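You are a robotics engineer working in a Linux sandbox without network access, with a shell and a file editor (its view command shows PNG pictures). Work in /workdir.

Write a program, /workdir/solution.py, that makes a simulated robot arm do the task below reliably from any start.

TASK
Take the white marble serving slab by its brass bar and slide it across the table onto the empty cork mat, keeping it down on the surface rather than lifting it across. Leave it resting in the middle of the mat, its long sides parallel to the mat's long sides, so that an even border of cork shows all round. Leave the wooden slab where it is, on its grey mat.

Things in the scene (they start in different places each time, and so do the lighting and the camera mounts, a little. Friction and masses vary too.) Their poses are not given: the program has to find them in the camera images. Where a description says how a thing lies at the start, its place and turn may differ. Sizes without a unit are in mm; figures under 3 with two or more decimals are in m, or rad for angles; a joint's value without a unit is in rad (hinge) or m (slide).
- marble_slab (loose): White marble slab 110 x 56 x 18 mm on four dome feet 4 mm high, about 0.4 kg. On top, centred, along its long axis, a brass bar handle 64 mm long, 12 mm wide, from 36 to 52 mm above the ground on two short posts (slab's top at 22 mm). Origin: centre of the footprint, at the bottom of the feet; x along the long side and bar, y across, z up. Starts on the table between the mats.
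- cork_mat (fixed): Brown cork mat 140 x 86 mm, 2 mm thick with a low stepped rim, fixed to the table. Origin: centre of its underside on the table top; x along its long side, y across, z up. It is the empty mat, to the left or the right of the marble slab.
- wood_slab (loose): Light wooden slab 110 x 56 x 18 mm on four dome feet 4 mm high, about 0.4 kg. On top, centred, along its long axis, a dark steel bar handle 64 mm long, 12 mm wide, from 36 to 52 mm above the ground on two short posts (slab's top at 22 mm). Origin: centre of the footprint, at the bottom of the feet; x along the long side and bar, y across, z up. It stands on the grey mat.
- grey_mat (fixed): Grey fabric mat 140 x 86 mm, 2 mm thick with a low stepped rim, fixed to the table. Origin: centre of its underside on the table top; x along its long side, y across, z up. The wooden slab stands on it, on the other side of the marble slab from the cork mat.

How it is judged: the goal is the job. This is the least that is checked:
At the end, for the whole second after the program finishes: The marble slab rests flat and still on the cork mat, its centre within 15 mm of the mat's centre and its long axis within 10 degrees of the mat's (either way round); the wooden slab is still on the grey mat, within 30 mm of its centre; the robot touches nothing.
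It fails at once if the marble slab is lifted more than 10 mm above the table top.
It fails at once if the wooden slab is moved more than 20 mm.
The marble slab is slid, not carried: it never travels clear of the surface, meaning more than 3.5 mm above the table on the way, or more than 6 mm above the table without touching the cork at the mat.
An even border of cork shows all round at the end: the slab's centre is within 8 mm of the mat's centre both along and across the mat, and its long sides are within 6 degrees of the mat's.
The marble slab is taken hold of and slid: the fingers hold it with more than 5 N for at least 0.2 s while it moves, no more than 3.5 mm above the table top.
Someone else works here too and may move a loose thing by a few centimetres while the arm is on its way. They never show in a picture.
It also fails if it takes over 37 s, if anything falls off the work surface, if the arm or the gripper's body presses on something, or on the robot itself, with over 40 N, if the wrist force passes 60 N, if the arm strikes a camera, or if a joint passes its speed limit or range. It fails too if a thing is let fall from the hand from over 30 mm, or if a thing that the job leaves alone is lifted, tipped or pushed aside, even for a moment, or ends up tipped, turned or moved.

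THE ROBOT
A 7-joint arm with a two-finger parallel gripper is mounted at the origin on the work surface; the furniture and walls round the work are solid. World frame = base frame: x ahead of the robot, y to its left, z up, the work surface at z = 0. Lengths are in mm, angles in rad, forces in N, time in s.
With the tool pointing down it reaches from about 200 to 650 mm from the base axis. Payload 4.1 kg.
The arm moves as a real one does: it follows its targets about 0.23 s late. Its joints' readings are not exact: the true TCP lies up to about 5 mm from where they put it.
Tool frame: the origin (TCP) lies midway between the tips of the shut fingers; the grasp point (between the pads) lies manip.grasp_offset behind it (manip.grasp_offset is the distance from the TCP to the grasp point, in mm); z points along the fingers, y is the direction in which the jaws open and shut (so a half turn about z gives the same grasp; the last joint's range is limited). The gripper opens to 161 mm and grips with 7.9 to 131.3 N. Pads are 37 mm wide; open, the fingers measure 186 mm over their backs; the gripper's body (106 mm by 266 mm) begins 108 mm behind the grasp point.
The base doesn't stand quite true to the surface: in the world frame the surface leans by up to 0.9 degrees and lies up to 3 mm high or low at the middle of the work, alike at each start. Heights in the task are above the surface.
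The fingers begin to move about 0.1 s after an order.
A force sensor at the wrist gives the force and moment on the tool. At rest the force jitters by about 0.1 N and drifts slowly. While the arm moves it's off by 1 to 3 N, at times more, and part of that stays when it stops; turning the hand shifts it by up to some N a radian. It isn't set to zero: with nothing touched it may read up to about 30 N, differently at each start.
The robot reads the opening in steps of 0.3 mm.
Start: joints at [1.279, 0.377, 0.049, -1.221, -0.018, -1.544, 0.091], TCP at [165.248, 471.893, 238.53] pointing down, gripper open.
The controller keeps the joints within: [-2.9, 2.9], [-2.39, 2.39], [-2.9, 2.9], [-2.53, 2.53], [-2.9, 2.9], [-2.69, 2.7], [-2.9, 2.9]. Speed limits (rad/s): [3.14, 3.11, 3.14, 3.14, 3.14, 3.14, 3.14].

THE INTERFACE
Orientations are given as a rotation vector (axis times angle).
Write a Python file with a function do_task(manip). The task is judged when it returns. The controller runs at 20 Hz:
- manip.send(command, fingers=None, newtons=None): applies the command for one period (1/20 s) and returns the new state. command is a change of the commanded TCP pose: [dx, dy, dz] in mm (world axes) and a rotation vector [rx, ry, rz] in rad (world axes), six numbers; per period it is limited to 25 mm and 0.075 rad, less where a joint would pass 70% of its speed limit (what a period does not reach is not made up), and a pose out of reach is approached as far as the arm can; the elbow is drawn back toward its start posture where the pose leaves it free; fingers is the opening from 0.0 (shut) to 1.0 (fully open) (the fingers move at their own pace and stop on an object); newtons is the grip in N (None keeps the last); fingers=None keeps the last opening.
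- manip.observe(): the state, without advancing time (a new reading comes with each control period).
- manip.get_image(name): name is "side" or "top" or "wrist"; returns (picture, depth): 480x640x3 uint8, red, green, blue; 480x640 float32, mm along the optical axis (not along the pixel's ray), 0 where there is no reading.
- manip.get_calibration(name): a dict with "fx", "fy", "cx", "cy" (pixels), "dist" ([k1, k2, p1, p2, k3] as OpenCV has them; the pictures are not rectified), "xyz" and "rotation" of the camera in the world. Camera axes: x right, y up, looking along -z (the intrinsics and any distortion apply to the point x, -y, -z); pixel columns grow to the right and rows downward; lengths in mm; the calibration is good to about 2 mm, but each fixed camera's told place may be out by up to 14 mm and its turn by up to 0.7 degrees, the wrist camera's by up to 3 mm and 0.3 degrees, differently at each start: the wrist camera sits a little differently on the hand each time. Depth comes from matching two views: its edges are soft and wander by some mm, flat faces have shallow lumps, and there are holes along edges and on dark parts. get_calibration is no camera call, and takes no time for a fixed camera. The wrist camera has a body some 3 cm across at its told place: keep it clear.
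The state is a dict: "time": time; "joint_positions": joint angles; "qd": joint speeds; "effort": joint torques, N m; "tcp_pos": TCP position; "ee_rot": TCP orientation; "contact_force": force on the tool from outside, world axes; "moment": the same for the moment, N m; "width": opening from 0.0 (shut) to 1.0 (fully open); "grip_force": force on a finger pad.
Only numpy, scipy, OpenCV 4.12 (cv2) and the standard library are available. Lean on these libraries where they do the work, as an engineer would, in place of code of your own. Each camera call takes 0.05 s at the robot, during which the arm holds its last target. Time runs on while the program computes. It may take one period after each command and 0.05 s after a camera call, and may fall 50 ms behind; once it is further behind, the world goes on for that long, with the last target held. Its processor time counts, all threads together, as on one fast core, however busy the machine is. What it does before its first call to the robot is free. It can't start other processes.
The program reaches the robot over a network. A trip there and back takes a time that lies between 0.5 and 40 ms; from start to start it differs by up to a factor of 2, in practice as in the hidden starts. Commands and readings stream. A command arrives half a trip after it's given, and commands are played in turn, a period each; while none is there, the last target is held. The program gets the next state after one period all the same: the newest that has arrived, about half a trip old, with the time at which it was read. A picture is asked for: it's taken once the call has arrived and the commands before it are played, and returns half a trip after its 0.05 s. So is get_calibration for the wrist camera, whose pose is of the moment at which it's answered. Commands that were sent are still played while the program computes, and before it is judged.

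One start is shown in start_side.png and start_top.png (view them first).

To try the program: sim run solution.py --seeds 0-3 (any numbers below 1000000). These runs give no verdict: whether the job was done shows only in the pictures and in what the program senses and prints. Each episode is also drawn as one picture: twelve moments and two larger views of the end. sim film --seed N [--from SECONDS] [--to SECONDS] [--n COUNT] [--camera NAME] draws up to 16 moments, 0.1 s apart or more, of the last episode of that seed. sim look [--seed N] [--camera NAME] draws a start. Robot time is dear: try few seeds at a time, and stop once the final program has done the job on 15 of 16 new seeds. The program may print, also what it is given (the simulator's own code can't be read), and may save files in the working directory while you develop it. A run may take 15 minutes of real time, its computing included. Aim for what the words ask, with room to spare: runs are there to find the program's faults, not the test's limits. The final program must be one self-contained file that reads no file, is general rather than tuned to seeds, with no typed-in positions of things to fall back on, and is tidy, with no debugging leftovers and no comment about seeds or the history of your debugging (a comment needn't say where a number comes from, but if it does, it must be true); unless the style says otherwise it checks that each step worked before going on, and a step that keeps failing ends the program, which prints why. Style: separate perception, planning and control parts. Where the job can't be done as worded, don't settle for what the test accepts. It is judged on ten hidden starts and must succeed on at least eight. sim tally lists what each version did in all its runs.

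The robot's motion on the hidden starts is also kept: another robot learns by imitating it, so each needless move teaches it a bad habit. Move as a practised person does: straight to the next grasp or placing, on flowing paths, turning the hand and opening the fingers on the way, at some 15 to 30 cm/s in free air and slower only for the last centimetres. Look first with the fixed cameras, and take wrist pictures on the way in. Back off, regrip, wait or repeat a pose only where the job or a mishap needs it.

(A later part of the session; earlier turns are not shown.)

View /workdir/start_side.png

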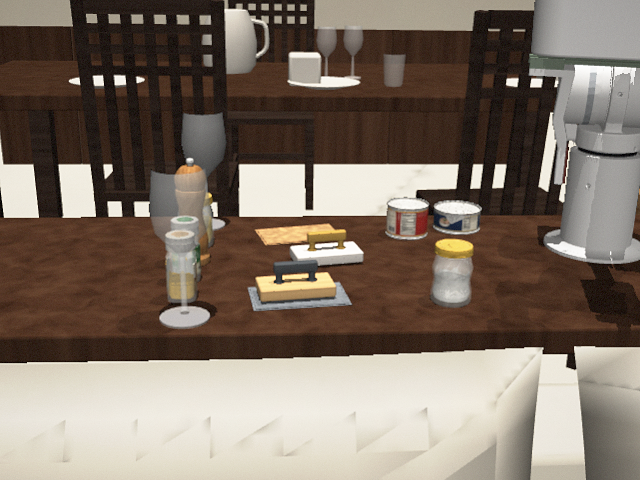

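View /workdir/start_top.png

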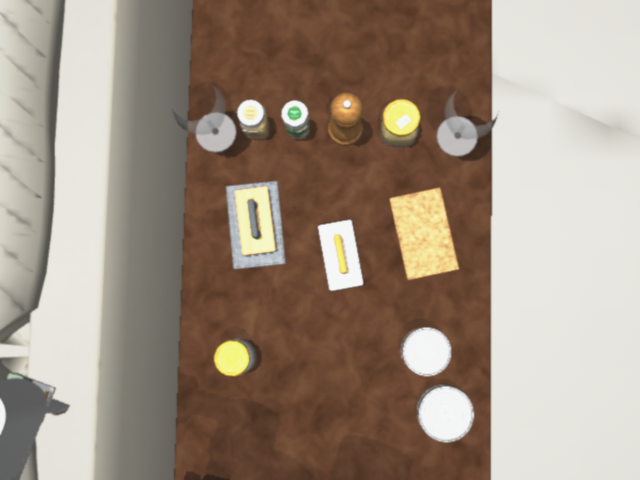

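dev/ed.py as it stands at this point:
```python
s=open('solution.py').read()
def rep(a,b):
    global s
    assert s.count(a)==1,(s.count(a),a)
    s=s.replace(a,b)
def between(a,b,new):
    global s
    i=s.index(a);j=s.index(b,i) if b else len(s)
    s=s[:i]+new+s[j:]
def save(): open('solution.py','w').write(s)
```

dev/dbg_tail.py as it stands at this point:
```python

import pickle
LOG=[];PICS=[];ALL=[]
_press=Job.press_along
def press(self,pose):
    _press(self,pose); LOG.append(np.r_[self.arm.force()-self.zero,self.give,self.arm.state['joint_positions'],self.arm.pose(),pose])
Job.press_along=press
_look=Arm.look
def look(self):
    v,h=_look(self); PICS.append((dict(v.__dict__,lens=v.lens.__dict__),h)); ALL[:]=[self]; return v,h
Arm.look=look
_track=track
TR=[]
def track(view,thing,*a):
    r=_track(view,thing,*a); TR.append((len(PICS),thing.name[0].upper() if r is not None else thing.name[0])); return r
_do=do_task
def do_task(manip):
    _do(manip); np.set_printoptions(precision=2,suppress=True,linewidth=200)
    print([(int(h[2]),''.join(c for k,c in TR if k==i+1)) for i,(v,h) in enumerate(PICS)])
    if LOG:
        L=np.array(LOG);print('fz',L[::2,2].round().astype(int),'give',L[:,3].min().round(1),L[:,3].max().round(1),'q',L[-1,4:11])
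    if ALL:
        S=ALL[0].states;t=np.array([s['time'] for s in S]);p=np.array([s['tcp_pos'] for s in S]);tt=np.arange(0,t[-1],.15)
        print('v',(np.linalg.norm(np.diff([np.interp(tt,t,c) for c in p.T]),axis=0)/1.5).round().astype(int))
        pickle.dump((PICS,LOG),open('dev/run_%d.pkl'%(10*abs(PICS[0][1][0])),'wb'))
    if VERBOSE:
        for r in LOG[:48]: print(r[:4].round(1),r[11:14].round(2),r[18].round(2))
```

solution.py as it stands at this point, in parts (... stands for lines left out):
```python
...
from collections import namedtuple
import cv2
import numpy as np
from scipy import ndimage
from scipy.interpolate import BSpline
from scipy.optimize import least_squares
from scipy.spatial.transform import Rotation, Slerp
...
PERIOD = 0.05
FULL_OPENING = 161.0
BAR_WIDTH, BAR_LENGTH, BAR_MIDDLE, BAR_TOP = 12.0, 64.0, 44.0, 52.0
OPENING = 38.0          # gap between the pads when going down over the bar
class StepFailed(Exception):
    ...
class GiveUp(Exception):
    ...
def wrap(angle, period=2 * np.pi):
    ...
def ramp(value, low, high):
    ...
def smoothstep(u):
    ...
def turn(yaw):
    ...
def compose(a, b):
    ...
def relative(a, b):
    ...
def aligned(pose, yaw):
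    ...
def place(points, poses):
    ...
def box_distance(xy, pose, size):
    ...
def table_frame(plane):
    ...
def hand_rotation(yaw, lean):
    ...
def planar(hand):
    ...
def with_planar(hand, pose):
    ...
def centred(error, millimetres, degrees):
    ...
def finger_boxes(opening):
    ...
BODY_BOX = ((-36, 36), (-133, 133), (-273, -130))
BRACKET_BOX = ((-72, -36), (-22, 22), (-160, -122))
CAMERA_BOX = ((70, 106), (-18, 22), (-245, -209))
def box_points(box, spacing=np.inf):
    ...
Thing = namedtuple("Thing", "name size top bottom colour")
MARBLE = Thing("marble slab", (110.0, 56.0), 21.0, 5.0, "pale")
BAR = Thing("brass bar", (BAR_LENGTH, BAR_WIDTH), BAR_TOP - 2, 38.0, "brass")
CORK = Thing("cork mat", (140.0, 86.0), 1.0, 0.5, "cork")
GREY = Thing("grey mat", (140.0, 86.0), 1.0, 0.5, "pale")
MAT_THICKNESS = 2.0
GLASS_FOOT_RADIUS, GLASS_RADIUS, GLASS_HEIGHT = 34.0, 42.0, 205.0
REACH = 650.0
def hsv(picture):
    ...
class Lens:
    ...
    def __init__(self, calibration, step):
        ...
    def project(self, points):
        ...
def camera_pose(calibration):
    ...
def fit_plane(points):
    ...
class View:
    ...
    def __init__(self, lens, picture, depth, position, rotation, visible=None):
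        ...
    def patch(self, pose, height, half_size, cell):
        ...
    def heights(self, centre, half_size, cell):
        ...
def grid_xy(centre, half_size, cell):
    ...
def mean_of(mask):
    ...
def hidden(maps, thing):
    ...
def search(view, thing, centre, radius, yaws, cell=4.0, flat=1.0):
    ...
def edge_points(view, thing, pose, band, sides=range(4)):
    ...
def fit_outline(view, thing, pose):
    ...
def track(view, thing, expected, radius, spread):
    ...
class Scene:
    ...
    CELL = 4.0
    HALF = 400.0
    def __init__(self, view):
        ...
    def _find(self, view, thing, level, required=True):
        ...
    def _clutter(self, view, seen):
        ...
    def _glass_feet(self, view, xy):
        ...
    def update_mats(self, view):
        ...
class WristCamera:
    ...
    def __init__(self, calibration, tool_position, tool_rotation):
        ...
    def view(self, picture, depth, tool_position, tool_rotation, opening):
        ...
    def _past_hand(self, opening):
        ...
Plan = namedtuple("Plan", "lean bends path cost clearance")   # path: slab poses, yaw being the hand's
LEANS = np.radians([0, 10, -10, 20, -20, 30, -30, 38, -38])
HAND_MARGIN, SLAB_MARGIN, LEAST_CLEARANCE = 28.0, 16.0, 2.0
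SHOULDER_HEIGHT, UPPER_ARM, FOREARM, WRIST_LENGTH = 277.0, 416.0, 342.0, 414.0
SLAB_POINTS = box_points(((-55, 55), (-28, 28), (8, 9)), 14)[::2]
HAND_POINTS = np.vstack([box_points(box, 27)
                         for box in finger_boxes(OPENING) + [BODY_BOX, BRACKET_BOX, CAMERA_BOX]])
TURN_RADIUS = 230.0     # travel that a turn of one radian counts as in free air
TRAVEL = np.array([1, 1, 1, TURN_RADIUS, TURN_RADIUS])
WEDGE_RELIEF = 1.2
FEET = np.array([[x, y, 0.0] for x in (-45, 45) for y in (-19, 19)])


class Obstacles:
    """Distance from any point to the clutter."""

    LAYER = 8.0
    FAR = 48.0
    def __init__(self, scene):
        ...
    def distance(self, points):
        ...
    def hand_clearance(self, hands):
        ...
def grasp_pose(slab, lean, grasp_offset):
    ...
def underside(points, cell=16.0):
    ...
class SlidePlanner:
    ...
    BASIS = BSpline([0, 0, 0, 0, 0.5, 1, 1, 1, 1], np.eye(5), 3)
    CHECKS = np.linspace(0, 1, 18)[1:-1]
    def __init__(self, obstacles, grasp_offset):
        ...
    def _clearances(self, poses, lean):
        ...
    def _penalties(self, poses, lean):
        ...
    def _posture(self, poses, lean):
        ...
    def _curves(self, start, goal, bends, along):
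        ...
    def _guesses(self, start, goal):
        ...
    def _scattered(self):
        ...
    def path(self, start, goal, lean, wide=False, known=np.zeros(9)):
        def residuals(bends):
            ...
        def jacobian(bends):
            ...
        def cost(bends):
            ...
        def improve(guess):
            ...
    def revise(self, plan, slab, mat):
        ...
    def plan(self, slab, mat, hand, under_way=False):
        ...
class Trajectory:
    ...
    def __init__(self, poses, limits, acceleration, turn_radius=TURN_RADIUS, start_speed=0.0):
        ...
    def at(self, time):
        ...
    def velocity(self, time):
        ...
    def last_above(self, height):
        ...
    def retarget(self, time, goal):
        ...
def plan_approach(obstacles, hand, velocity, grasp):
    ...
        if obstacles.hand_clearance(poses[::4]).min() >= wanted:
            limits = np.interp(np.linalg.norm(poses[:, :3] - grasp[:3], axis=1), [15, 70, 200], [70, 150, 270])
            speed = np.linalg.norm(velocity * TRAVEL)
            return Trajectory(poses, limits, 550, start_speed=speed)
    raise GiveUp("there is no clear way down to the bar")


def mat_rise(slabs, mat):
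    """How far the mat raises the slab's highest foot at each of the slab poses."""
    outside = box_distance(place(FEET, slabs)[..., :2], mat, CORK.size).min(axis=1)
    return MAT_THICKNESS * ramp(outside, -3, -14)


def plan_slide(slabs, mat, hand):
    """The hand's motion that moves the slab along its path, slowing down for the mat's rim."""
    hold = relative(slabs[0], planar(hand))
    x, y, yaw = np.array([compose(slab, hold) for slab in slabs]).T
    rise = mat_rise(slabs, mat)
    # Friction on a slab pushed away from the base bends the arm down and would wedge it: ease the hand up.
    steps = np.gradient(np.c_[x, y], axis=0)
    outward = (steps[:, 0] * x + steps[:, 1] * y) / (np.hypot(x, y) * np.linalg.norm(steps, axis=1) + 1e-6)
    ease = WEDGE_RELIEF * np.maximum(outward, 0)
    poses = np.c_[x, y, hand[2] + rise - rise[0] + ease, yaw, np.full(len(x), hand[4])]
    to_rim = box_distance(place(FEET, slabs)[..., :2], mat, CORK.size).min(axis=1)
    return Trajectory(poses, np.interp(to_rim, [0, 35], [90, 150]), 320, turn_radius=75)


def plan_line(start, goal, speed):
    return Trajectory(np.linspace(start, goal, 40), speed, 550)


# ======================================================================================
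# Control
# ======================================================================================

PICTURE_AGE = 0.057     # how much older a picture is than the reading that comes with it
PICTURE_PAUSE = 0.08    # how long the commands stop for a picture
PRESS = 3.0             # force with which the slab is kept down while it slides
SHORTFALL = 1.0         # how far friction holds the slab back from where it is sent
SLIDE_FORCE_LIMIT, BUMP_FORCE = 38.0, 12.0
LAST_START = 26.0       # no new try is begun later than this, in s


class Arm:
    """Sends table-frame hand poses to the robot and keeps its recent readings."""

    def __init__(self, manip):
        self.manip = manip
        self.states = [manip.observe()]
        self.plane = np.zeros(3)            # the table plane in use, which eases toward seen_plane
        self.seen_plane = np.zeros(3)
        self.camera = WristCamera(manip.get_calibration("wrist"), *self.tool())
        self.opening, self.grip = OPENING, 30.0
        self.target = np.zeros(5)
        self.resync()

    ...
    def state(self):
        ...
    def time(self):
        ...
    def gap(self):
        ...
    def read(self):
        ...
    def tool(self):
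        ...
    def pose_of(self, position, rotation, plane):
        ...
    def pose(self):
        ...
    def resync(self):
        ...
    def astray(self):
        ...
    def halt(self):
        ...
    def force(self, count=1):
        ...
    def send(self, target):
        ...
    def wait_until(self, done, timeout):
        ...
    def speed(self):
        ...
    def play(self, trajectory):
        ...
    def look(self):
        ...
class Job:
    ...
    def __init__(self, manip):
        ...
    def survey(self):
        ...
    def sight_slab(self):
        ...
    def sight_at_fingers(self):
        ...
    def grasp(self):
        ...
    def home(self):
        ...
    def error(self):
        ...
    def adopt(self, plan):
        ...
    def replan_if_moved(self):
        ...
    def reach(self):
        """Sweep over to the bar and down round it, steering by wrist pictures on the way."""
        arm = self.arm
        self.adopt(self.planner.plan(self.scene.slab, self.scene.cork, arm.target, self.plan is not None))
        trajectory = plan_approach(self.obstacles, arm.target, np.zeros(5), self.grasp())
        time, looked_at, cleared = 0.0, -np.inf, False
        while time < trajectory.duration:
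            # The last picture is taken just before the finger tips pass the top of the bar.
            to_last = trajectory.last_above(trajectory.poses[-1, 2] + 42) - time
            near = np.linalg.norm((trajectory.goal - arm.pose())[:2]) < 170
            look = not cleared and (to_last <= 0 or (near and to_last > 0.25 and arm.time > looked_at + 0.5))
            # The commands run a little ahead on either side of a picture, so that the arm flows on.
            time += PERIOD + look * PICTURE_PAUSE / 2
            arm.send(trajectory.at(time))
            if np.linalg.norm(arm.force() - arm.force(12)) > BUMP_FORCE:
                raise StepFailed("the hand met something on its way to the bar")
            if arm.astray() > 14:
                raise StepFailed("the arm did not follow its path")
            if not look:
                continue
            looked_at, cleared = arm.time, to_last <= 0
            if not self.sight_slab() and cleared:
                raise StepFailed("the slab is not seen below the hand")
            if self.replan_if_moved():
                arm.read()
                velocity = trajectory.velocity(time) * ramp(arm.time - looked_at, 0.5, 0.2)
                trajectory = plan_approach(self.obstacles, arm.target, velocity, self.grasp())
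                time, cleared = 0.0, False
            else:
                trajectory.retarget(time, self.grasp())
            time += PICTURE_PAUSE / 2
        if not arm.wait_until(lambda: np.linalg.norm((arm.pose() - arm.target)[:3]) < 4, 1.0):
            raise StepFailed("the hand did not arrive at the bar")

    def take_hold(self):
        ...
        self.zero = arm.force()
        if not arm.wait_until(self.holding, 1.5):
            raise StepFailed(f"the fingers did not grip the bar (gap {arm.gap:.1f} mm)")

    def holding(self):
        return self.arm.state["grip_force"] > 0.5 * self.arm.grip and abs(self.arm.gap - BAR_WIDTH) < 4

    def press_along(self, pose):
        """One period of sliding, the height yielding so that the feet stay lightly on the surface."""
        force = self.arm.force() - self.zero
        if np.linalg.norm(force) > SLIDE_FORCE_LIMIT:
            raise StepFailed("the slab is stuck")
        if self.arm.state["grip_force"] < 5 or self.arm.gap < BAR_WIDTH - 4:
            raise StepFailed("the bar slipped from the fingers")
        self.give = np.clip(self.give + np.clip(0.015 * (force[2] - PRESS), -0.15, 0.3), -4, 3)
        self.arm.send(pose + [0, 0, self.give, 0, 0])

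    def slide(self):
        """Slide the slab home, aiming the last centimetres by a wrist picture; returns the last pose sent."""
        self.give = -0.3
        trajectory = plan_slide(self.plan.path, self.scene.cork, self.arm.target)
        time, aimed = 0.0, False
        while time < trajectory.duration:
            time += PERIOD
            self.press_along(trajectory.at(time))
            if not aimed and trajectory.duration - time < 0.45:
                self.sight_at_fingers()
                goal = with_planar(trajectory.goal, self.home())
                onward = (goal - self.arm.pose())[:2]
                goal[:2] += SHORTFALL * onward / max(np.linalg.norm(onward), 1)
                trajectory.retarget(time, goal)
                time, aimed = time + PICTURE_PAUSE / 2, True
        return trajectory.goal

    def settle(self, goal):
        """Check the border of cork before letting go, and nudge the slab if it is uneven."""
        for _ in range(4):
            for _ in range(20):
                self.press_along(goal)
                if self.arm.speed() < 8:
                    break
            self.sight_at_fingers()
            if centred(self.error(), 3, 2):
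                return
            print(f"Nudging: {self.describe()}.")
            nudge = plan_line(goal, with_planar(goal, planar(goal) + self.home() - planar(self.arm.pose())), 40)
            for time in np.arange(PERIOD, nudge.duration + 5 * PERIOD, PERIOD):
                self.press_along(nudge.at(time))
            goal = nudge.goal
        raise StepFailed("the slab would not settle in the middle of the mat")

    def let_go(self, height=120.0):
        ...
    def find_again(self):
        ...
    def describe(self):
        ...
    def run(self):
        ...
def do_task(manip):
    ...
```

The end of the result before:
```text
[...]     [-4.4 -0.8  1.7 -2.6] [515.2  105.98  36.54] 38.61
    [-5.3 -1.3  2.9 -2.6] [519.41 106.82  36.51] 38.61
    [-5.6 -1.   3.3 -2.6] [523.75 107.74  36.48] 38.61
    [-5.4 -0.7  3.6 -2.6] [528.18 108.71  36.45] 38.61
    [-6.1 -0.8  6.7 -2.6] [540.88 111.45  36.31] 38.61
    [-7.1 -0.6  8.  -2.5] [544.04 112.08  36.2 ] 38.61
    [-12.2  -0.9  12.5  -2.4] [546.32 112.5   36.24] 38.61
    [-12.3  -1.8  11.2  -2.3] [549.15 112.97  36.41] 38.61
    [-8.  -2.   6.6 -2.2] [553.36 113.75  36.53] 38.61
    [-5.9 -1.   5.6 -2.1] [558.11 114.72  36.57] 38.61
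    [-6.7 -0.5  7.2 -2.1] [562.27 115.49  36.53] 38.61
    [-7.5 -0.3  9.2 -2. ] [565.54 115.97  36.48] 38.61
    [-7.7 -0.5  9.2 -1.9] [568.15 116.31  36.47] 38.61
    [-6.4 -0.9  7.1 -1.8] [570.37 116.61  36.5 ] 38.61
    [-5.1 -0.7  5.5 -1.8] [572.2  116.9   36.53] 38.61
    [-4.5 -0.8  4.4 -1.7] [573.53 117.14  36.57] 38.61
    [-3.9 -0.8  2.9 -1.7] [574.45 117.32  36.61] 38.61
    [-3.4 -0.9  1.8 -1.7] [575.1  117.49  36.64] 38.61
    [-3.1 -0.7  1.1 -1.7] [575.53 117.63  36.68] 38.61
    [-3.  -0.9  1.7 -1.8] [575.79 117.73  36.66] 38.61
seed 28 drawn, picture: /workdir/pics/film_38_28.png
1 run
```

```bash
cd /workdir; cat > dev/e8.py <<'E'
from ed import *
between("    # Friction on a slab pushed","    poses = np.c_[x, y, hand[2] + rise",'''    # Pushing away from the base makes the arm dip, most of all as it gets going; unrelieved, that wedges the slab.
    steps = np.gradient(np.c_[x, y], axis=0)
    lengths = np.linalg.norm(steps, axis=1) + 1e-6
    outward = (steps[:, 0] * x + steps[:, 1] * y) / (np.hypot(x, y) * lengths)
    ease = ramp(outward, -0.1, 0.5) * (0.2 + 0.7 * ramp(np.cumsum(lengths), 9, 3))
''')
rep("WEDGE_RELIEF = 1.2\n","")
rep('''        """One period of sliding, the height yielding so that the feet stay lightly on the surface."""
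''','''        """One period of sliding, the height yielding so that the feet stay lightly on the surface.

        Returns the share of full speed at which to go on.
        """
''')
rep('''        self.arm.send(pose + [0, 0, self.give, 0, 0])
''','''        self.arm.send(pose + [0, 0, self.give + 1.5 * ramp(force[2], 9, 30), 0, 0])
        return 0.2 + 0.8 * ramp(np.linalg.norm(force), 28, 15)
''')
rep('''        self.give = -0.3
''','''        self.give = -0.2
''')
rep('''        time, aimed = 0.0, False
        while time < trajectory.duration:
            time += PERIOD
            self.press_along(trajectory.at(time))
''','''        time, pace, aimed = 0.0, 1.0, False
        while time < trajectory.duration:
            time += pace * PERIOD
            pace = self.press_along(trajectory.at(time))
''')
rep("SLIDE_FORCE_LIMIT, BUMP_FORCE = 38.0","SLIDE_FORCE_LIMIT, BUMP_FORCE = 42.0")
rep("arm.target)[:3]) < 4, 1.0)","arm.target)[:3]) < 3, 1.0)")
save()
E
python3 dev/e8.py; sed -i 's/_press(self,pose); LOG/r=_press(self,pose); LOG/; s/self.arm.pose(),pose\])$/self.arm.pose(),pose]); return r/; s/LOG\[:48\]/LOG[:14]/' dev/dbg_tail.py
(cat solution.py; echo VERBOSE=1; cat dev/dbg_tail.py) > dbg.py; sim run dbg.py --seeds 9,14,24,28 | grep -v "^    v "
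```

```text
seed 9: ran (10.92 s, 0.12 s of it while the program computed)
  peaks (forces smoothed over 0.04 s; joint_speed as a share of its limit): {'wrist_N': 36.41, 'joint_speed': 0.27}; upsets: ['marble_slab was moved 22 mm at 3.5 s']
  printed:
    Plan: lean the hand -10 degrees, turn the slab 70 degrees, clearance 29 mm.
    The slab lies 21 mm from where it was seen before.
    Plan: lean the hand -10 degrees, turn the slab 70 degrees, clearance 21 mm.
    Done: the slab lies +0.3 mm along, -0.3 mm across and +0.6 degrees off the middle of the mat.
    [(199, 'CM'), (165, 'CM'), (97, 'CM'), (37, 'CM'), (37, 'CM'), (37, 'CM'), (117, 'CM')]
    fz [-1 -1 -1  4 19 32 11 -3 -4 -4 -1  1 -1 -3 -2  2  2  3  4  2  2  6  6  2 -1 -1] give -0.7 0.8 q [ 0.02  0.46  0.07 -1.73 -0.04 -0.78 -0.04]
    [ 0.7  0.  -0.6 -0.2] [414.23   0.68  35.44] 36.31
    [ 0.9  0.1 -0.4 -0.3] [414.23   0.67  35.45] 36.3
    [ 0.6  0.1 -1.2 -0.3] [414.25   0.68  35.47] 36.14
    [-0.   0.2 -1.6 -0.4] [414.29   0.68  35.49] 35.88
    [-1.   0.4 -1.2 -0.5] [414.33   0.67  35.47] 35.61
    [-1.7  0.4 -0.4 -0.5] [414.53   0.6   35.42] 35.61
    [-3.8  1.3  3.5 -0.6] [414.96   0.43  35.34] 35.61
    [-7.7  1.9  9.8 -0.6] [415.82   0.19  35.24] 35.87
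    [-12.3   3.8  18.9  -0.5] [416.94  -0.09  35.13] 36.7
    [-16.8   4.8  27.6  -0.2] [418.15  -0.43  35.02] 37.52
    [-21.1   5.4  31.8   0.1] [419.41  -0.87  34.97] 37.61
    [-20.6   3.1  26.7   0.4] [421.08  -1.44  35.05] 37.61
    [-15.1  -1.6  11.3   0.7] [423.58  -1.97  35.23] 37.61
    [-0.4 -1.  -5.5  0.8] [428.99  -1.59  35.79] 37.61
seed 14: stopped at 5.32 s: the force at the wrist passed 60 N (5.32 s, 0.24 s of it while the program computed)
  peaks (forces smoothed over 0.04 s; joint_speed as a share of its limit): {'wrist_N': 60.7, 'joint_speed': 0.22}
  printed:
    Plan: lean the hand -10 degrees, turn the slab -32 degrees, clearance 15 mm.
    Backing off: the slab is stuck.
seed 24: ran (9.22 s, 0.12 s of it while the program computed)
  peaks (forces smoothed over 0.04 s; joint_speed as a share of its limit): {'wrist_N': 14.27, 'joint_speed': 0.2}; upsets: ['marble_slab was moved 35 mm at 2.5 s']
  printed:
    Plan: lean the hand 0 degrees, turn the slab 10 degrees, clearance 9 mm.
    The slab lies 34 mm from where it was seen before.
    Plan: lean the hand 0 degrees, turn the slab 10 degrees, clearance 9 mm.
    Done: the slab lies +1.4 mm along, -0.2 mm across and -0.5 degrees off the middle of the mat.
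    [(199, 'CM'), (166, 'CM'), (95, 'CM'), (36, 'CM'), (36, 'CM'), (36, 'CM'), (117, 'CM')]
    fz [ 0 -1  0 11  6 -5  4  4  2  3  5  3  2  3  3  5] give -0.6 -0.2 q [-0.04  0.44 -0.17 -1.78  0.09 -0.93 -0.24]
    [ 0.  -1.4 -0.3 -0.3] [430.2  -29.17  33.5 ] 34.23
    [-0.  -1.9 -0.6 -0.3] [430.21 -29.16  33.5 ] 34.22
    [ 0.  -1.4 -1.1 -0.4] [430.21 -29.13  33.53] 34.06
    [-0.5 -0.9 -1.3 -0.5] [430.23 -29.1   33.53] 33.8
    [-2.4  1.1  0.3 -0.5] [430.32 -29.2   33.5 ] 33.64
    [-2.6  3.9  4.5 -0.6] [430.52 -29.49  33.42] 33.63
    [-4.2  7.8 11.  -0.5] [430.59 -29.95  33.32] 34.23
    [-4.6  9.6 12.  -0.4] [430.91 -30.98  33.3 ] 34.92
    [-3.   8.   5.8 -0.3] [431.69 -33.15  33.36] 35.18
    [-0.1  3.1 -3.  -0.2] [432.76 -36.93  33.55] 35.06
    [ 1.2  0.2 -5.  -0.3] [433.71 -41.76  33.79] 35.61
    [-0.7  3.   0.2 -0.5] [434.38 -46.02  34.06] 35.61
    [-2.3  7.5  3.6 -0.5] [434.9  -49.03  34.38] 35.6
    [-1.8  6.   1.5 -0.5] [435.51 -52.57  34.7 ] 35.57
seed 28: ran (14.17 s, 0.05 s of it while the program computed)
  peaks (forces smoothed over 0.04 s; joint_speed as a share of its limit): {'wrist_N': 46.78, 'joint_speed': 0.17}
  printed:
    Plan: lean the hand -10 degrees, turn the slab -7 degrees, clearance 21 mm.
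    Backing off: the slab is stuck.
    Plan: lean the hand -10 degrees, turn the slab -6 degrees, clearance 20 mm.
    Done: the slab lies +0.4 mm along, +0.8 mm across and +0.1 degrees off the middle of the mat.
    [(204, 'CM'), (164, 'CM'), (99, 'CM'), (38, 'CM'), (118, 'CM'), (120, 'CM'), (93, 'CM'), (38, 'CM'), (36, 'CM'), (37, 'CM'), (118, 'CM')]
    fz [-1 -2  0 -4 -4 -2 16 11 34  2  3  2 -2 -5 -4 -4 -4 -3 -3 -1  6 18 31 13  1  0  1  1  1] give -1.8 -0.3 q [ 0.41  0.61 -0.11 -1.52 -0.04 -0.87  0.58]
      9  9  9  9  5  7  9  3  2  1  0  1  0  0  4 12 16 14  7]
    [ 0.  -0.4 -1.3 -0.3] [421.59  85.37  35.19] 36.26
    [ 0.1 -0.5 -1.4 -0.4] [421.59  85.36  35.21] 36.22
    [-1.  -0.7 -2.1 -0.4] [421.63  85.38  35.24] 36.01
    [-0.7 -0.4 -1.8 -0.5] [421.79  85.46  35.25] 35.71
    [-2.6 -0.7 -0.4 -0.6] [421.85  85.46  35.17] 35.61
    [-2.8 -0.7 -2.4 -0.6] [422.33  85.62  35.25] 35.61
    [-1.  -0.2 -4.1 -0.7] [424.01  86.14  35.4 ] 35.61
    [-0.5 -0.6 -3.9 -0.8] [426.55  86.84  35.5 ] 35.61
    [-1.2 -0.2 -4.1 -0.9] [429.59  87.57  35.51] 35.61
    [-1.2  0.1 -4.5 -1. ] [433.12  88.32  35.42] 35.68
    [-1.4 -0.5 -2.4 -1.1] [437.05  89.11  35.26] 36.32
    [-4.8 -0.8  4.1 -1.2] [440.95  89.81  35.07] 37.06
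    [-12.8  -0.8  15.7  -1.2] [444.2   90.26  34.91] 37.61
    [-16.6  -1.5  19.3  -1. ] [447.14  90.64  34.88] 37.61
seed 9 drawn, picture: /workdir/pics/film_42_9.png
seed 14 drawn, picture: /workdir/pics/film_42_14.png
seed 24 drawn, picture: /workdir/pics/film_42_24.png
seed 28 drawn, picture: /workdir/pics/film_42_28.png
4 run
```

```bash
cd /workdir; sed -i 's/LOG\[:14\]/LOG[:40]/; s/r\[18\].round(2))/r[18].round(2),r[21:].round(1))/; s/self.arm.pose(),pose\]); return r/self.arm.pose(),pose,self.arm.gap,self.arm.state["grip_force"],self.hold[0]]); return r/' dev/dbg_tail.py; (cat solution.py; echo VERBOSE=1; cat dev/dbg_tail.py) | sed 's/OPENING, 30.0/OPENING, 8.0/; s/\["grip_force"\] < 5/["grip_force"] < 2/' > dbg.py; sim run dbg.py --seeds 14,9 | grep -v "^    v "
```

```text
seed 14: ran (9.78 s, 0.19 s of it while the program computed)
  peaks (forces smoothed over 0.04 s; joint_speed as a share of its limit): {'wrist_N': 28.25, 'joint_speed': 0.22}
  printed:
    Plan: lean the hand -10 degrees, turn the slab -32 degrees, clearance 15 mm.
    Done: the slab lies -0.4 mm along, -0.1 mm across and -0.1 degrees off the middle of the mat.
    [(201, 'CM'), (152, 'CM'), (101, 'CM'), (38, 'CM'), (38, 'CM'), (38, 'CM'), (117, 'CM')]
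    fz [ 0 -1 -1  0 -2  1 12 19 18 24 19  2 -4 -3 -3 -3 -3  2 12 12  6  1  1 -2 -2] give -0.8 1.5 q [ 0.21  0.62 -0.2  -1.49  0.18 -0.88 -0.22]
    [ 0.   0.4 -0.3 -0.3] [461.09  62.07  35.31] 35.87 [11.9  8.   1.8]
    [ 0.   0.4 -0.7 -0.3] [461.08  62.07  35.31] 35.85 [11.9  8.   1.8]
    [ 0.   0.5 -0.9 -0.4] [461.09  62.04  35.33] 35.78 [11.9  8.   1.8]
    [-0.1  1.4 -1.  -0.4] [461.11  61.96  35.35] 35.63 [11.9  8.   1.8]
    [-0.7  1.9 -1.2 -0.5] [461.21  61.7   35.35] 35.57 [11.9  8.   1.8]
    [-0.4  2.2 -0.2 -0.5] [461.47  60.98  35.32] 35.6 [11.9  8.   1.8]
    [-0.6  3.5  0.4 -0.6] [461.81  59.86  35.3 ] 35.61 [11.9  8.   1.8]
    [-1.4  2.9 -0.7 -0.6] [462.48  58.05  35.34] 35.61 [11.9  8.   1.8]
    [-1.8  1.5 -1.6 -0.7] [463.83  55.45  35.36] 35.61 [11.9  8.   1.8]
    [-2.1  2.6 -0.1 -0.8] [465.9   52.75  35.33] 35.73 [11.9  8.   1.8]
    [-2.   3.   0.9 -0.8] [468.54  49.83  35.31] 36.4 [11.9  8.   1.8]
    [-3.8  3.5  3.5 -0.8] [471.28  46.88  35.29] 37.03 [11.9  8.   1.8]
    [-8.   5.9 12.2 -0.8] [473.79  44.34  35.31] 37.59 [12.2  8.1  1.8]
    [-10.3   4.8  16.9  -0.7] [476.1   41.98  35.51] 37.61 [12.9  8.5  1.8]
    [-12.5   3.5  18.9  -0.5] [478.82  39.26  35.84] 37.61 [14.2  9.2  1.8]
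    [-15.    5.8  21.6  -0.2] [481.6   37.15  36.21] 37.61 [14.9 10.   1.8]
    [-13.2   5.   17.6   0. ] [485.15  35.43  36.56] 37.61 [14.9  9.9  1.8]
    [-17.3   5.2  24.8   0.3] [488.35  33.7   36.88] 37.61 [15.5 10.8  1.8]
    [-17.1   4.2  24.1   0.6] [491.4   32.1   37.23] 37.61 [16.2 11.2  1.8]
    [-14.6   3.5  20.9   0.9] [494.6   30.67  37.59] 37.61 [16.8 11.1  1.8]
    [-14.7   3.2  19.4   1.1] [497.49  29.48  37.97] 37.61 [17.2 11.3  1.8]
    [-11.3   3.7  13.3   1.4] [500.12  28.37  38.36] 37.61 [17.2 10.4  1.8]
    [-3.4  3.1  1.9  1.5] [502.95  27.33  38.71] 37.61 [16.5  8.5  1.8]
    [-0.3  1.3 -2.5  1.5] [505.42  26.21  38.85] 37.61 [14.5  7.9  1.8]
    [-1.3  0.7 -4.3  1.4] [507.61  25.01  38.94] 37.61 [11.9 11.   1.8]
    [-0.9 -0.1 -3.9  1.3] [509.82  23.86  39.08] 37.61 [11.9  8.   1.8]
    [-0.2 -0.1 -3.2  1.2] [512.3   23.47  39.18] 37.61 [11.9  8.   1.8]
    [-1.3 -0.  -3.   1.1] [515.06  23.2   39.23] 37.61 [11.9  8.   1.8]
    [-0.6 -0.2 -3.1  1. ] [518.16  22.83  39.19] 37.61 [11.9  8.   1.8]
    [-0.6  0.4 -3.3  0.9] [521.64  22.3   39.09] 37.61 [11.9  8.   1.8]
    [-0.8 -0.1 -3.4  0.8] [525.37  21.81  38.93] 37.61 [11.9  8.   1.8]
    [-0.2 -0.2 -3.2  0.7] [529.26  21.39  38.75] 37.61 [11.9  8.   1.8]
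    [-0.1 -0.1 -2.9  0.7] [533.27  21.03  38.57] 37.61 [11.9  8.   1.8]
    [ 0.3  0.4 -3.1  0.6] [537.35  20.57  38.4 ] 37.61 [11.9  8.   1.8]
    [-1.9  0.9  2.4  0.5] [549.28  18.99  37.98] 37.61 [11.9  8.   1.8]
    [-11.2   2.2  13.    0.5] [550.97  18.72  37.73] 37.61 [11.9  8.   1.8]
    [-13.8   2.4  12.    0.6] [552.48  18.6   37.69] 37.61 [11.9  8.1  1.8]
    [-13.9   2.4  11.8   0.8] [555.21  18.62  37.78] 37.61 [11.9  8.   1.8]
    [-12.5   2.2  12.4   0.9] [558.96  18.48  37.89] 37.61 [11.9  8.   1.8]
    [-9.5  1.7  9.2  1. ] [563.31  18.19  38.01] 37.61 [11.9  8.   1.8]
seed 9: ran (10.92 s, 0.12 s of it while the program computed)
  peaks (forces smoothed over 0.04 s; joint_speed as a share of its limit): {'wrist_N': 21.27, 'joint_speed': 0.27}; upsets: ['marble_slab was moved 22 mm at 3.5 s']
  printed:
    Plan: lean the hand -10 degrees, turn the slab 70 degrees, clearance 29 mm.
    The slab lies 21 mm from where it was seen before.
    Plan: lean the hand -10 degrees, turn the slab 70 degrees, clearance 21 mm.
    Done: the slab lies +0.6 mm along, -0.1 mm across and +0.5 degrees off the middle of the mat.
    [(199, 'CM'), (165, 'CM'), (97, 'CM'), (37, 'CM'), (38, 'CM'), (38, 'CM'), (117, 'CM')]
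    fz [ 1  0 -1  4 14 14 12 -2 12 14 14 10 -3 -4 -5 -5 -5 -5  1  1  4 11  9  3  0 -2] give -0.5 1.5 q [ 0.02  0.46  0.07 -1.72 -0.04 -0.79 -0.03]
    [-0.4  0.2  1.  -0.3] [414.18   0.64  35.43] 36.31 [11.9  8.   1.7]
    [-0.1  0.1  0.8 -0.3] [414.16   0.62  35.44] 36.3 [11.9  8.   1.7]
    [-0.3 -0.  -0.1 -0.3] [414.18   0.62  35.46] 36.14 [11.9  8.   1.7]
    [-0.4  0.  -1.  -0.4] [414.2    0.62  35.49] 35.88 [11.9  8.   1.7]
    [-1.   0.1 -0.9 -0.4] [414.3    0.59  35.49] 35.61 [11.9  8.   1.7]
    [-1.5  0.  -0.1 -0.5] [414.57   0.51  35.47] 35.61 [11.9  8.   1.7]
    [-3.9  0.8  3.9 -0.5] [415.07   0.37  35.41] 35.61 [11.9  8.   1.7]
    [-8.   1.9 10.4 -0.5] [415.97   0.2   35.31] 35.87 [11.9  8.   1.7]
    [-10.9   2.3  13.7  -0.4] [417.09  -0.    35.15] 36.7 [12.2  8.1  1.7]
    [-12.    1.9  14.1  -0.3] [418.8   -0.3   34.95] 37.52 [12.5  8.2  1.7]
    [-12.4   2.1  13.8  -0.1] [420.86  -0.61  34.72] 37.61 [12.9  8.2  1.7]
    [-11.9   2.   13.6   0.1] [423.29  -0.81  34.73] 37.61 [13.2  8.3  1.7]
    [-11.6   0.7  11.6   0.2] [426.22  -0.9   35.01] 37.61 [13.5  8.4  1.7]
    [-9.  -1.1  5.9  0.4] [429.61  -1.06  35.41] 37.61 [13.5  8.4  1.7]
    [-2.3 -2.7 -2.4  0.4] [433.75  -1.16  35.83] 37.61 [12.9  8.3  1.7]
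    [-11.3   2.6   9.1   0.3] [436.93  -0.65  36.04] 37.61 [13.2  8.5  1.7]
    [-14.4   2.   11.8   0.4] [438.45  -0.62  35.95] 37.61 [13.9  8.7  1.7]
    [-15.3   2.4  13.3   0.5] [440.57  -0.68  35.95] 37.61 [14.9  8.9  1.7]
    [-14.3   1.4  13.7   0.7] [443.8   -0.78  36.13] 37.61 [15.5  9.3  1.7]
    [-15.3   0.6  14.9   0.9] [447.25  -0.99  36.35] 37.61 [15.8  9.8  1.7]
    [-14.1  -0.2  13.8   1. ] [450.69  -1.27  36.54] 37.61 [16.2  9.9  1.7]
    [-13.   -0.3  13.5   1.2] [454.05  -1.52  36.77] 37.61 [16.2 10.   1.7]
    [-12.   -1.1  10.3   1.4] [457.38  -1.75  37.07] 37.61 [16.2  9.6  1.7]
    [-6.8 -3.   2.6  1.5] [461.11  -1.84  37.49] 37.61 [15.8  8.6  1.7]
    [-1.8 -0.8 -3.3  1.5] [465.55  -1.59  38.02] 37.61 [14.5  7.6  1.7]
    [-0.3 -1.9 -5.6  1.4] [470.01  -0.97  38.51] 37.61 [11.9 11.9  1.7]
    [ 1.8  0.5 -4.5  1.2] [473.92   0.18  38.81] 37.61 [11.9  8.   1.7]
    [ 0.3  0.5 -4.4  1.1] [476.59   0.27  38.79] 37.61 [11.9  8.   1.7]
    [-0.  -0.5 -4.7  1. ] [479.31   0.22  38.66] 37.61 [11.9  8.   1.7]
    [ 0.2 -0.5 -4.6  0.9] [482.37   0.19  38.54] 37.61 [11.9  8.   1.7]
    [ 0.1 -0.3 -4.5  0.8] [485.73   0.18  38.45] 37.61 [11.9  8.   1.7]
    [-0.1 -0.3 -4.7  0.7] [489.27   0.2   38.36] 37.61 [11.9  8.   1.7]
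    [ 0.5  0.1 -5.   0.6] [493.01   0.23  38.29] 37.61 [11.9  8.   1.7]
    [ 0.5 -0.7 -5.4  0.4] [496.94   0.28  38.24] 37.61 [11.9  8.   1.7]
    [ 0.9 -0.4 -4.7  0.3] [507.68   0.13  37.93] 37.61 [11.9  8.  -1.3]
    [-0.8 -0.3 -3.1  0.2] [510.06  -0.07  37.74] 37.61 [11.9  8.  -1.3]
    [-4.4 -1.5  1.   0.1] [512.01  -0.08  37.63] 37.61 [11.9  8.  -1.3]
    [-5.6 -1.   2.8  0.1] [514.63  -0.08  37.69] 37.61 [11.9  8.  -1.3]
    [-4.5 -1.   1.1  0.1] [518.35   0.04  37.76] 37.61 [11.9  8.  -1.3]
    [-4.  -1.2  1.6  0.1] [522.62   0.25  37.78] 37.61 [11.9  8.  -1.3]
seed 9 drawn, picture: /workdir/pics/film_44_9.png
seed 14 drawn, picture: /workdir/pics/film_44_14.png
2 run
```

```bash
cd /workdir; cat > dev/e9.py <<'E'
from ed import *
between("def mat_rise","def plan_line",'''def plan_slide(slabs, mat, hand):
    """The hand's motion that moves the slab along its path and up the mat's rim.

    Also gives, for each pose, how much (0 to 1) the slab is being pushed away from the base.
    """
    hold = relative(slabs[0], planar(hand))
    x, y, yaw = np.array([compose(slab, hold) for slab in slabs]).T
    heading = np.arctan2(np.gradient(y), np.gradient(x))
    outward = ramp(np.cos(heading - np.arctan2(y, x)), 0.1, 0.6)
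    to_rim = box_distance(place(FEET, slabs)[..., :2], mat, CORK.size).min(axis=1)
    rise = MAT_THICKNESS * ramp(to_rim - 6 * outward, -1, -11)
    resting = MAT_THICKNESS * ramp(to_rim[0], 0, -6)
    poses = np.c_[x, y, hand[2] + np.maximum(rise - resting, 0), yaw, np.full(len(x), hand[4])]
    limits = (1 - outward) * np.interp(to_rim, [0, 35], [90, 150]) + outward * 75
    return Trajectory(poses, limits, 320 - 100 * outward[0], turn_radius=75), outward


''')
rep("PRESS = 3.0             # force with which the slab is kept down while it slides\n",'''# The slab is kept down with PRESS while it slides. But friction on a slab pushed away from the base bends
# the arm down, which adds friction and wedges it; there the hand rides RELIEF higher and bears part of
# the slab's weight (BRUSH), so that the feet only brush the surface.
PRESS, BRUSH, RELIEF = 3.0, -2.0, 0.8
''')
between("    def press_along","        force = self.arm.force() - self.zero",'''    def press_along(self, pose, outward=0.0):
        """One period of sliding, the height yielding so that the feet stay lightly on the surface.

        Returns the share of full speed at which to go on.
        """
''')
between("        self.give = np.clip(self.give","        return 0.2 +",'''        wanted = PRESS + outward * (BRUSH - PRESS)
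        excess = force[2] - np.clip(force[2], wanted, max(wanted, 1.0))
        self.give = np.clip(self.give + np.clip(0.015 * excess, -0.1, 0.1), -4, 2)
        self.arm.send(pose + [0, 0, self.give + RELIEF * outward + 1.2 * ramp(excess, 4, 28), 0, 0])
''')
rep("self.give = -0.2","self.give = -0.3")
rep("        trajectory = plan_slide(","        trajectory, outward = plan_slide(")
rep("pace = self.press_along(trajectory.at(time))","pace = self.press_along(trajectory.at(time), np.interp(time, trajectory.times, outward))")
save()
E
python3 dev/e9.py; sed -i 's/def press(self,pose):/def press(self,pose,w=0.):/; s/_press(self,pose)/_press(self,pose,w)/; s/self.hold\[0\]\]/w]/; s/L\[::2,2\]/L[:,2]/; s/print(.fz.,/print("w",L[::6,-1].round(1),"gap",L[:,-3].max().round(1),"dz",(L[::4,13]-L[0,13]).round(1));print("fz",/' dev/dbg_tail.py;  (cat solution.py; echo VERBOSE=0; cat dev/dbg_tail.py) > dbg.py; sim run dbg.py --seeds 9,14,28,1 | grep -v "^    v "
```

```text
seed 9: ran (11.02 s, 0.12 s of it while the program computed)
  peaks (forces smoothed over 0.04 s; joint_speed as a share of its limit): {'wrist_N': 12.35, 'joint_speed': 0.23}; upsets: ['marble_slab was moved 22 mm at 3.5 s']
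  printed:
    Plan: lean the hand -10 degrees, turn the slab 70 degrees, clearance 29 mm.
    The slab lies 21 mm from where it was seen before.
    Plan: lean the hand -10 degrees, turn the slab 70 degrees, clearance 21 mm.
    Done: the slab lies -0.6 mm along, -1.1 mm across and +0.4 degrees off the middle of the mat.
    [(199, 'CM'), (165, 'CM'), (97, 'CM'), (37, 'CM'), (38, 'CM'), (37, 'CM'), (117, 'CM')]
    w [1. 1. 1. 1. 1. 1. 1. 1. 0.] gap 11.9 dz [ 0.   0.  -0.   0.4  1.2  1.3  1.9  2.5  2.4  2.4  2.   2.1  1.7  1.6]
    fz [-1  0 -1 -1 -1 -1 -1 -2 -2  0  1 -3 -5 -5 -5 -3  5  8  8  8  7  5  3  1 -3 -5 -4 -4 -5 -5 -5 -5 -5 -5 -5 -5 -5 -5 -5 -5 -5 -4 -4 -4 -4 -5 -4 -3 -2 -2 -1  0  2  5] give -1.2 0.1 q [ 0.02  0.46  0.07 -1.73 -0.04 -0.78 -0.03]
seed 14: ran (9.73 s, 0.19 s of it while the program computed)
  peaks (forces smoothed over 0.04 s; joint_speed as a share of its limit): {'wrist_N': 19.11, 'joint_speed': 0.22}
  printed:
    Plan: lean the hand -10 degrees, turn the slab -32 degrees, clearance 15 mm.
    Done: the slab lies -1.4 mm along, -0.6 mm across and +0.1 degrees off the middle of the mat.
    [(201, 'CM'), (152, 'CM'), (101, 'CM'), (38, 'CM'), (38, 'CM'), (37, 'CM'), (117, 'CM')]
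    w [0.2 0.9 1.  1.  1.  1.  1.  1.  0. ] gap 11.9 dz [ 0.  -0.   0.1  0.7  1.9  2.2  2.2  2.1  2.   2.   2.5  2.1  2. ]
    fz [-1 -1 -1  0  1  2  3 -1 -3 -3 -3 -3 -4 -4 -3 -3 -2 -3 -3 -3 -3 -3 -3 -3 -3 -2 -2 -2 -2 -1 -1  0  1  1  1  2  6  7  2 -1 -2 -2  0  5  6  5  7  9 10] give -0.7 -0.3 q [ 0.21  0.62 -0.2  -1.49  0.18 -0.88 -0.23]
seed 28: ran (10.11 s, 0.12 s of it while the program computed)
  peaks (forces smoothed over 0.04 s; joint_speed as a share of its limit): {'wrist_N': 12.16, 'joint_speed': 0.17}
  printed:
    Plan: lean the hand -10 degrees, turn the slab -7 degrees, clearance 21 mm.
    Done: the slab lies +0.3 mm along, -0.2 mm across and +0.0 degrees off the middle of the mat.
    [(204, 'CM'), (164, 'CM'), (99, 'CM'), (38, 'CM'), (38, 'CM'), (37, 'CM'), (118, 'CM')]
    w [1. 1. 1. 1. 1. 1. 1. 1. 0.] gap 11.9 dz [ 0.  -0.   0.8  0.8  1.7  2.3  2.3  2.2  2.1  2.   1.7  1.9  1.5  1.4]
    fz [-1 -1 -2 -2 -1 -2 -4 -4 -4 -4 -4 -4 -4 -4 -4 -4 -4 -4 -4 -4 -4 -4 -4 -4 -4 -4 -4 -4 -4 -4 -4 -4 -4 -4 -4 -4 -4 -4 -4 -4 -3  0 -1 -3 -4 -3 -3 -1  1  1  2  4  6  7] give -1.6 -0.3 q [ 0.43  0.62 -0.15 -1.51 -0.01 -0.87  0.56]
seed 1: ran (9.88 s, 0.14 s of it while the program computed)
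  peaks (forces smoothed over 0.04 s; joint_speed as a share of its limit): {'wrist_N': 13.32, 'joint_speed': 0.23}
  printed:
    Plan: lean the hand -20 degrees, turn the slab 20 degrees, clearance 19 mm.
    Done: the slab lies +1.0 mm along, -0.3 mm across and -0.3 degrees off the middle of the mat.
    [(200, 'CM'), (157, 'CM'), (101, 'CM'), (40, 'CM'), (40, 'CM'), (40, 'CM'), (118, 'CM')]
    w [0.2 0.3 0.4 0.5 0.6 0.6 0.7 0. ] gap 11.9 dz [ 0.  -0.2 -0.2 -0.3 -0.3 -0.2  0.5  1.7  1.6  1.6  1.6]
    fz [ 1  2  4  9 11 11 10  6  3  3  3  4  7  6  4  4  4  3  3  1 -1 -2 -3 -3  3  0 -3 -3 -4 -4 -3 -4 -3 -2 -2 -3 -2 -2 -2 -2 -3 -3 -2 -1] give -0.4 0.6 q [-0.19  0.44  0.04 -1.8   0.19 -0.59 -0.53]
seed 1 drawn, picture: /workdir/pics/film_48_1.png
seed 9 drawn, picture: /workdir/pics/film_48_9.png
seed 14 drawn, picture: /workdir/pics/film_48_14.png
seed 28 drawn, picture: /workdir/pics/film_48_28.png
4 run
```

```bash
cd /workdir; cat > dev/e10.py <<'E'
from ed import *
rep("3.0, -2.0, 0.8","3.0, -1.2, 0.65")
rep("to_rim - 6 * outward","to_rim - 4 * outward")
rep('''a wrist picture; returns the last pose sent."""''','''a wrist picture; returns the final hand pose."""''')
rep('''        return trajectory.goal

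''','''        self.come_to_rest(trajectory.goal, outward[-1])
        return trajectory.goal

    def come_to_rest(self, pose, outward=0.0):
        for _ in range(20):
            if self.arm.speed() < 10:
                break
            self.press_along(pose, outward)
        self.press_along(pose)

''')
rep('''            for _ in range(20):
                self.press_along(goal)
                if self.arm.speed() < 8:
                    break
''','')
rep('''            goal = nudge.goal
''','''            goal = nudge.goal
            self.come_to_rest(goal)
''')
save()
E
python3 dev/e10.py; (cat solution.py; echo VERBOSE=0; cat dev/dbg_tail.py) > dbg.py; sim run dbg.py --seeds 9,14,28 | grep -v "^    v ";  sim run dbg.py --seeds 100-105 | grep -v "^    v "
```

```text
seed 9: ran (11.04 s, 0.05 s of it while the program computed)
  peaks (forces smoothed over 0.04 s; joint_speed as a share of its limit): {'wrist_N': 12.24, 'joint_speed': 0.23}; upsets: ['marble_slab was moved 22 mm at 3.4 s']
  printed:
    Plan: lean the hand -10 degrees, turn the slab 70 degrees, clearance 29 mm.
    The slab lies 21 mm from where it was seen before.
    Plan: lean the hand -10 degrees, turn the slab 70 degrees, clearance 21 mm.
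    Done: the slab lies +0.8 mm along, -0.0 mm across and +0.2 degrees off the middle of the mat.
    [(199, 'CM'), (165, 'CM'), (96, 'CM'), (37, 'CM'), (38, 'CM'), (38, 'CM'), (117, 'CM')]
    w [1. 1. 1. 1. 1. 1. 1. 1. 1. 1.] gap 11.9 dz [ 0.  -0.  -0.1  0.   1.2  1.4  2.   2.4  2.3  2.2  1.8  1.9  1.7  1.8]
    fz [-1 -1 -1 -1 -1  0  0  1  2  6 10  6 -2 -5 -4 -2  4  6  6  5  4  2  1  0 -4 -5 -5 -5 -5 -5 -5 -5 -5 -5 -5 -5 -5 -5 -5 -4 -3 -2 -1 -2 -3 -3 -2 -1  0  1  0 -2 -3 -3 -2 -2] give -0.9 0.2 q [ 0.02  0.46  0.07 -1.73 -0.04 -0.78 -0.04]
seed 14: ran (9.7 s, 0.06 s of it while the program computed)
  peaks (forces smoothed over 0.04 s; joint_speed as a share of its limit): {'wrist_N': 11.77, 'joint_speed': 0.22}
  printed:
    Plan: lean the hand -10 degrees, turn the slab -32 degrees, clearance 15 mm.
    Done: the slab lies +1.0 mm along, -0.4 mm across and -0.3 degrees off the middle of the mat.
    [(201, 'CM'), (152, 'CM'), (102, 'CM'), (38, 'CM'), (37, 'CM'), (37, 'CM'), (117, 'CM')]
    w [0.2 0.9 1.  1.  1.  1.  1.  1.  1. ] gap 11.9 dz [ 0.  -0.   0.1  0.4  1.6  2.1  2.   1.9  1.9  1.9  2.4  2.1  2.3]
    fz [-1 -1 -1  0  1  2  4  0 -2 -2 -3 -3 -3 -4 -3 -2  0 -1 -2 -3 -4 -3 -3 -2 -2 -2 -2 -1  0  1  2  2  2  3  3  3  7  8  4  0 -2 -3 -1  3  6  4  1  0 -1  1  5] give -0.7 -0.2 q [ 0.21  0.62 -0.2  -1.49  0.18 -0.88 -0.22]
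seed 28: ran (10.21 s, 0.17 s of it while the program computed)
  peaks (forces smoothed over 0.04 s; joint_speed as a share of its limit): {'wrist_N': 7.97, 'joint_speed': 0.17}
  printed:
    Plan: lean the hand -10 degrees, turn the slab -7 degrees, clearance 21 mm.
    Done: the slab lies +0.8 mm along, +0.5 mm across and -0.0 degrees off the middle of the mat.
    [(204, 'CM'), (164, 'CM'), (99, 'CM'), (38, 'CM'), (38, 'CM'), (38, 'CM'), (118, 'CM')]
    w [1. 1. 1. 1. 1. 1. 1. 1. 1. 0.] gap 11.9 dz [ 0.  -0.   0.7  0.5  1.2  2.   2.   1.9  1.7  1.6  1.5  1.7  1.4  1.5]
    fz [-1 -1 -2 -2  1 -1 -4 -4 -4 -4 -4 -4 -4 -4 -4 -4 -4 -4 -3 -3 -4 -4 -4 -4 -4 -4 -4 -4 -4 -4 -4 -3 -3 -3 -2 -2 -2 -2 -2 -1  2  7  4 -1 -2 -1  2  4  4  4  3  2  2  1  0] give -1.5 -0.3 q [ 0.43  0.62 -0.15 -1.5  -0.01 -0.87  0.56]
seed 9 drawn, picture: /workdir/pics/film_51_9.png
seed 14 drawn, picture: /workdir/pics/film_51_14.png
seed 28 drawn, picture: /workdir/pics/film_51_28.png
3 run
seed 100: ran (9.72 s, 0.17 s of it while the program computed)
  peaks (forces smoothed over 0.04 s; joint_speed as a share of its limit): {'wrist_N': 10.71, 'joint_speed': 0.22}
  printed:
    Plan: lean the hand 0 degrees, turn the slab -30 degrees, clearance 19 mm.
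    Done: the slab lies +0.9 mm along, +2.0 mm across and -0.8 degrees off the middle of the mat.
    [(200, 'CM'), (155, 'CM'), (98, 'CM'), (35, 'CM'), (35, 'CM'), (35, 'CM'), (117, 'CM')]
    w [0.  0.  0.  0.  0.  0.1 0.1] gap 11.9 dz [ 0.  -0.  -0.1 -0.   0.1  0.6  1.6  1.9  2.1  2.1  2. ]
    fz [0 0 0 1 1 1 1 2 3 4 4 4 3 4 3 2 1 1 0 2 5 6 2 2 1 5 4 4 4 4 3 4 5 4 4 5 4 5 6 8 9 7] give -0.7 -0.1 q [ 0.49  0.55 -0.19 -1.61  0.11 -1.    0.5 ]
seed 101: ran (10.61 s, 0.07 s of it while the program computed)
  peaks (forces smoothed over 0.04 s; joint_speed as a share of its limit): {'wrist_N': 13.26, 'joint_speed': 0.19}
  printed:
    Plan: lean the hand 0 degrees, turn the slab -1 degrees, clearance 15 mm.
    Done: the slab lies +1.0 mm along, -0.5 mm across and +0.4 degrees off the middle of the mat.
    [(197, 'CM'), (154, 'CM'), (97, 'CM'), (36, 'CM'), (36, 'CM'), (36, 'CM'), (118, 'CM')]
    w [0.6 0.6 0.7 0.8 0.9 1.  1.  1.  1.  1.  1. ] gap 11.9 dz [ 0.  -0.   0.   0.2  0.1  0.  -0.  -0.1 -0.1 -0.   1.1  1.8  1.7  1.8  1.7  1.7]
    fz [-1 -1 -1  0  3  7 11  5 -1 -4 -5 -4 -5 -5 -4 -4 -4 -3 -3 -3 -2 -2 -1 -1 -1  0  0  1  1  1  2  2  1  1  1  0 -2 -4 -5 -5 -3 -1 -1 -1 -2 -2 -1 -1  0  2  1 -2 -2 -1  0  2  2  1  2  1  0  0  0] give -1.0 -0.1 q [-0.11  0.64 -0.06 -1.41  0.03 -1.1  -0.22]
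seed 102: ran (10.46 s, 0.33 s of it while the program computed)
  peaks (forces smoothed over 0.04 s; joint_speed as a share of its limit): {'wrist_N': 9.79, 'joint_speed': 0.27}; upsets: ['marble_slab was moved 26 mm at 2.7 s']
  printed:
    Plan: lean the hand -30 degrees, turn the slab 14 degrees, clearance 24 mm.
    The slab lies 25 mm from where it was seen before.
    Plan: lean the hand -30 degrees, turn the slab 13 degrees, clearance 25 mm.
    Nudging: the slab lies -0.2 mm along, -3.9 mm across and +0.1 degrees off the middle of the mat.
    Done: the slab lies +0.5 mm along, +1.0 mm across and +0.5 degrees off the middle of the mat.
    [(202, 'CM'), (165, 'CM'), (100, 'CM'), (41, 'CM'), (41, 'CM'), (41, 'CM'), (41, 'CM'), (117, 'cM')]
    w [0. 0. 0. 0. 0. 0. 0. 0.] gap 11.9 dz [ 0.  -0.1 -0.1  0.1  1.4  1.3  1.4  1.   1.1  1.   0.9  0.9]
    fz [ 2  2  4  7  9  8  8  7  6  5  3  1 -1  4  2  1  1  0  0  1  3  2  1 -1 -2  2  7  5  3  2  1  0 -1 -2 -2 -2 -2 -1  0  0  0  0 -1 -1  0  1  1] give -1.2 0.1 q [ 0.71  0.52 -0.38 -2.01 -0.38 -0.21  0.88]
seed 103: ran (9.81 s, 0.13 s of it while the program computed)
  peaks (forces smoothed over 0.04 s; joint_speed as a share of its limit): {'wrist_N': 4.76, 'joint_speed': 0.21}; upsets: ['marble_slab was moved 18 mm at 2.4 s']
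  printed:
    Plan: lean the hand 0 degrees, turn the slab -27 degrees, clearance 19 mm.
    The slab lies 18 mm from where it was seen before.
    Plan: lean the hand 0 degrees, turn the slab -27 degrees, clearance 20 mm.
    Done: the slab lies +1.2 mm along, -0.8 mm across and +1.0 degrees off the middle of the mat.
    [(197, 'CM'), (161, 'CM'), (97, 'CM'), (36, 'CM'), (36, 'CM'), (36, 'CM'), (117, 'CM')]
    w [1. 1. 1. 1. 1. 1. 1. 1.] gap 11.9 dz [0.  0.  0.7 0.5 0.2 0.3 1.6 1.8 1.8 1.8 1.8 1.7]
    fz [-2 -2 -2 -3 -2 -3 -4 -3 -4 -3 -4 -4 -3 -3 -3 -3 -4 -4 -4 -3 -2 -1 -1  1  1 -2 -2 -2 -2 -2 -1 -1 -1 -2 -3 -2 -1  0  0  0  0 -1 -1  0  3] give -1.0 -0.3 q [-0.09  0.69 -0.11 -1.33  0.07 -1.13 -0.41]
seed 104: ran (9.32 s, 0.05 s of it while the program computed)
  peaks (forces smoothed over 0.04 s; joint_speed as a share of its limit): {'wrist_N': 11.49, 'joint_speed': 0.18}
  printed:
    Plan: lean the hand 0 degrees, turn the slab -3 degrees, clearance 25 mm.
    Done: the slab lies +0.7 mm along, +0.4 mm across and -0.1 degrees off the middle of the mat.
    [(200, 'CM'), (156, 'CM'), (99, 'CM'), (36, 'CM'), (35, 'CM'), (35, 'CM'), (117, 'CM')]
    w [0. 0. 0. 0. 0. 0.] gap 11.9 dz [ 0.  -0.  -0.   0.   0.2  1.9  2.   2.2  2.3]
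    fz [-1  0  0  1  1  1  1  2  2  3  3  3  4  4  3  3  2  5  7  6  5  6  5  6  5  5  4  4  4  5  5  6  6  7  8  9] give -0.6 0.0 q [ 0.46  0.65 -0.06 -1.41  0.03 -1.09  0.59]
seed 105: ran (10.17 s, 0.09 s of it while the program computed)
  peaks (forces smoothed over 0.04 s; joint_speed as a share of its limit): {'wrist_N': 9.09, 'joint_speed': 0.2}; upsets: ['marble_slab was moved 29 mm at 2.7 s']
  printed:
    Plan: lean the hand 0 degrees, turn the slab -1 degrees, clearance 27 mm.
    The slab lies 29 mm from where it was seen before.
    Plan: lean the hand 0 degrees, turn the slab -1 degrees, clearance 27 mm.
    Done: the slab lies +0.7 mm along, +1.0 mm across and +0.2 degrees off the middle of the mat.
    [(199, 'CM'), (157, 'CM'), (92, 'CM'), (35, 'CM'), (35, 'CM'), (35, 'CM'), (117, 'CM')]
    w [1. 1. 1. 1. 1. 1. 1. 1. 1.] gap 11.9 dz [ 0.  -0.   0.6  0.4  0.9  1.7  1.7  1.7  1.6  1.9  1.8  1.8  1.9]
    fz [-2 -2 -3 -3 -2 -2 -4 -4 -4 -4 -5 -5 -5 -5 -5 -5 -5 -5 -5 -4 -4 -4 -4 -4 -3 -3 -2 -3 -2 -2 -2 -1  0  6  6  2  1  2  3  5  6  7  6  5  4  3  2  2  2  3] give -1.5 -0.4 q [ 0.26  0.74 -0.   -1.24  0.   -1.17  0.25]
seed 100 drawn, picture: /workdir/pics/film_57_100.png
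seed 101 drawn, picture: /workdir/pics/film_57_101.png
seed 102 drawn, picture: /workdir/pics/film_57_102.png
seed 103 drawn, picture: /workdir/pics/film_57_103.png
seed 104 drawn, picture: /workdir/pics/film_57_104.png
seed 105 drawn, picture: /workdir/pics/film_57_105.png
6 run
```

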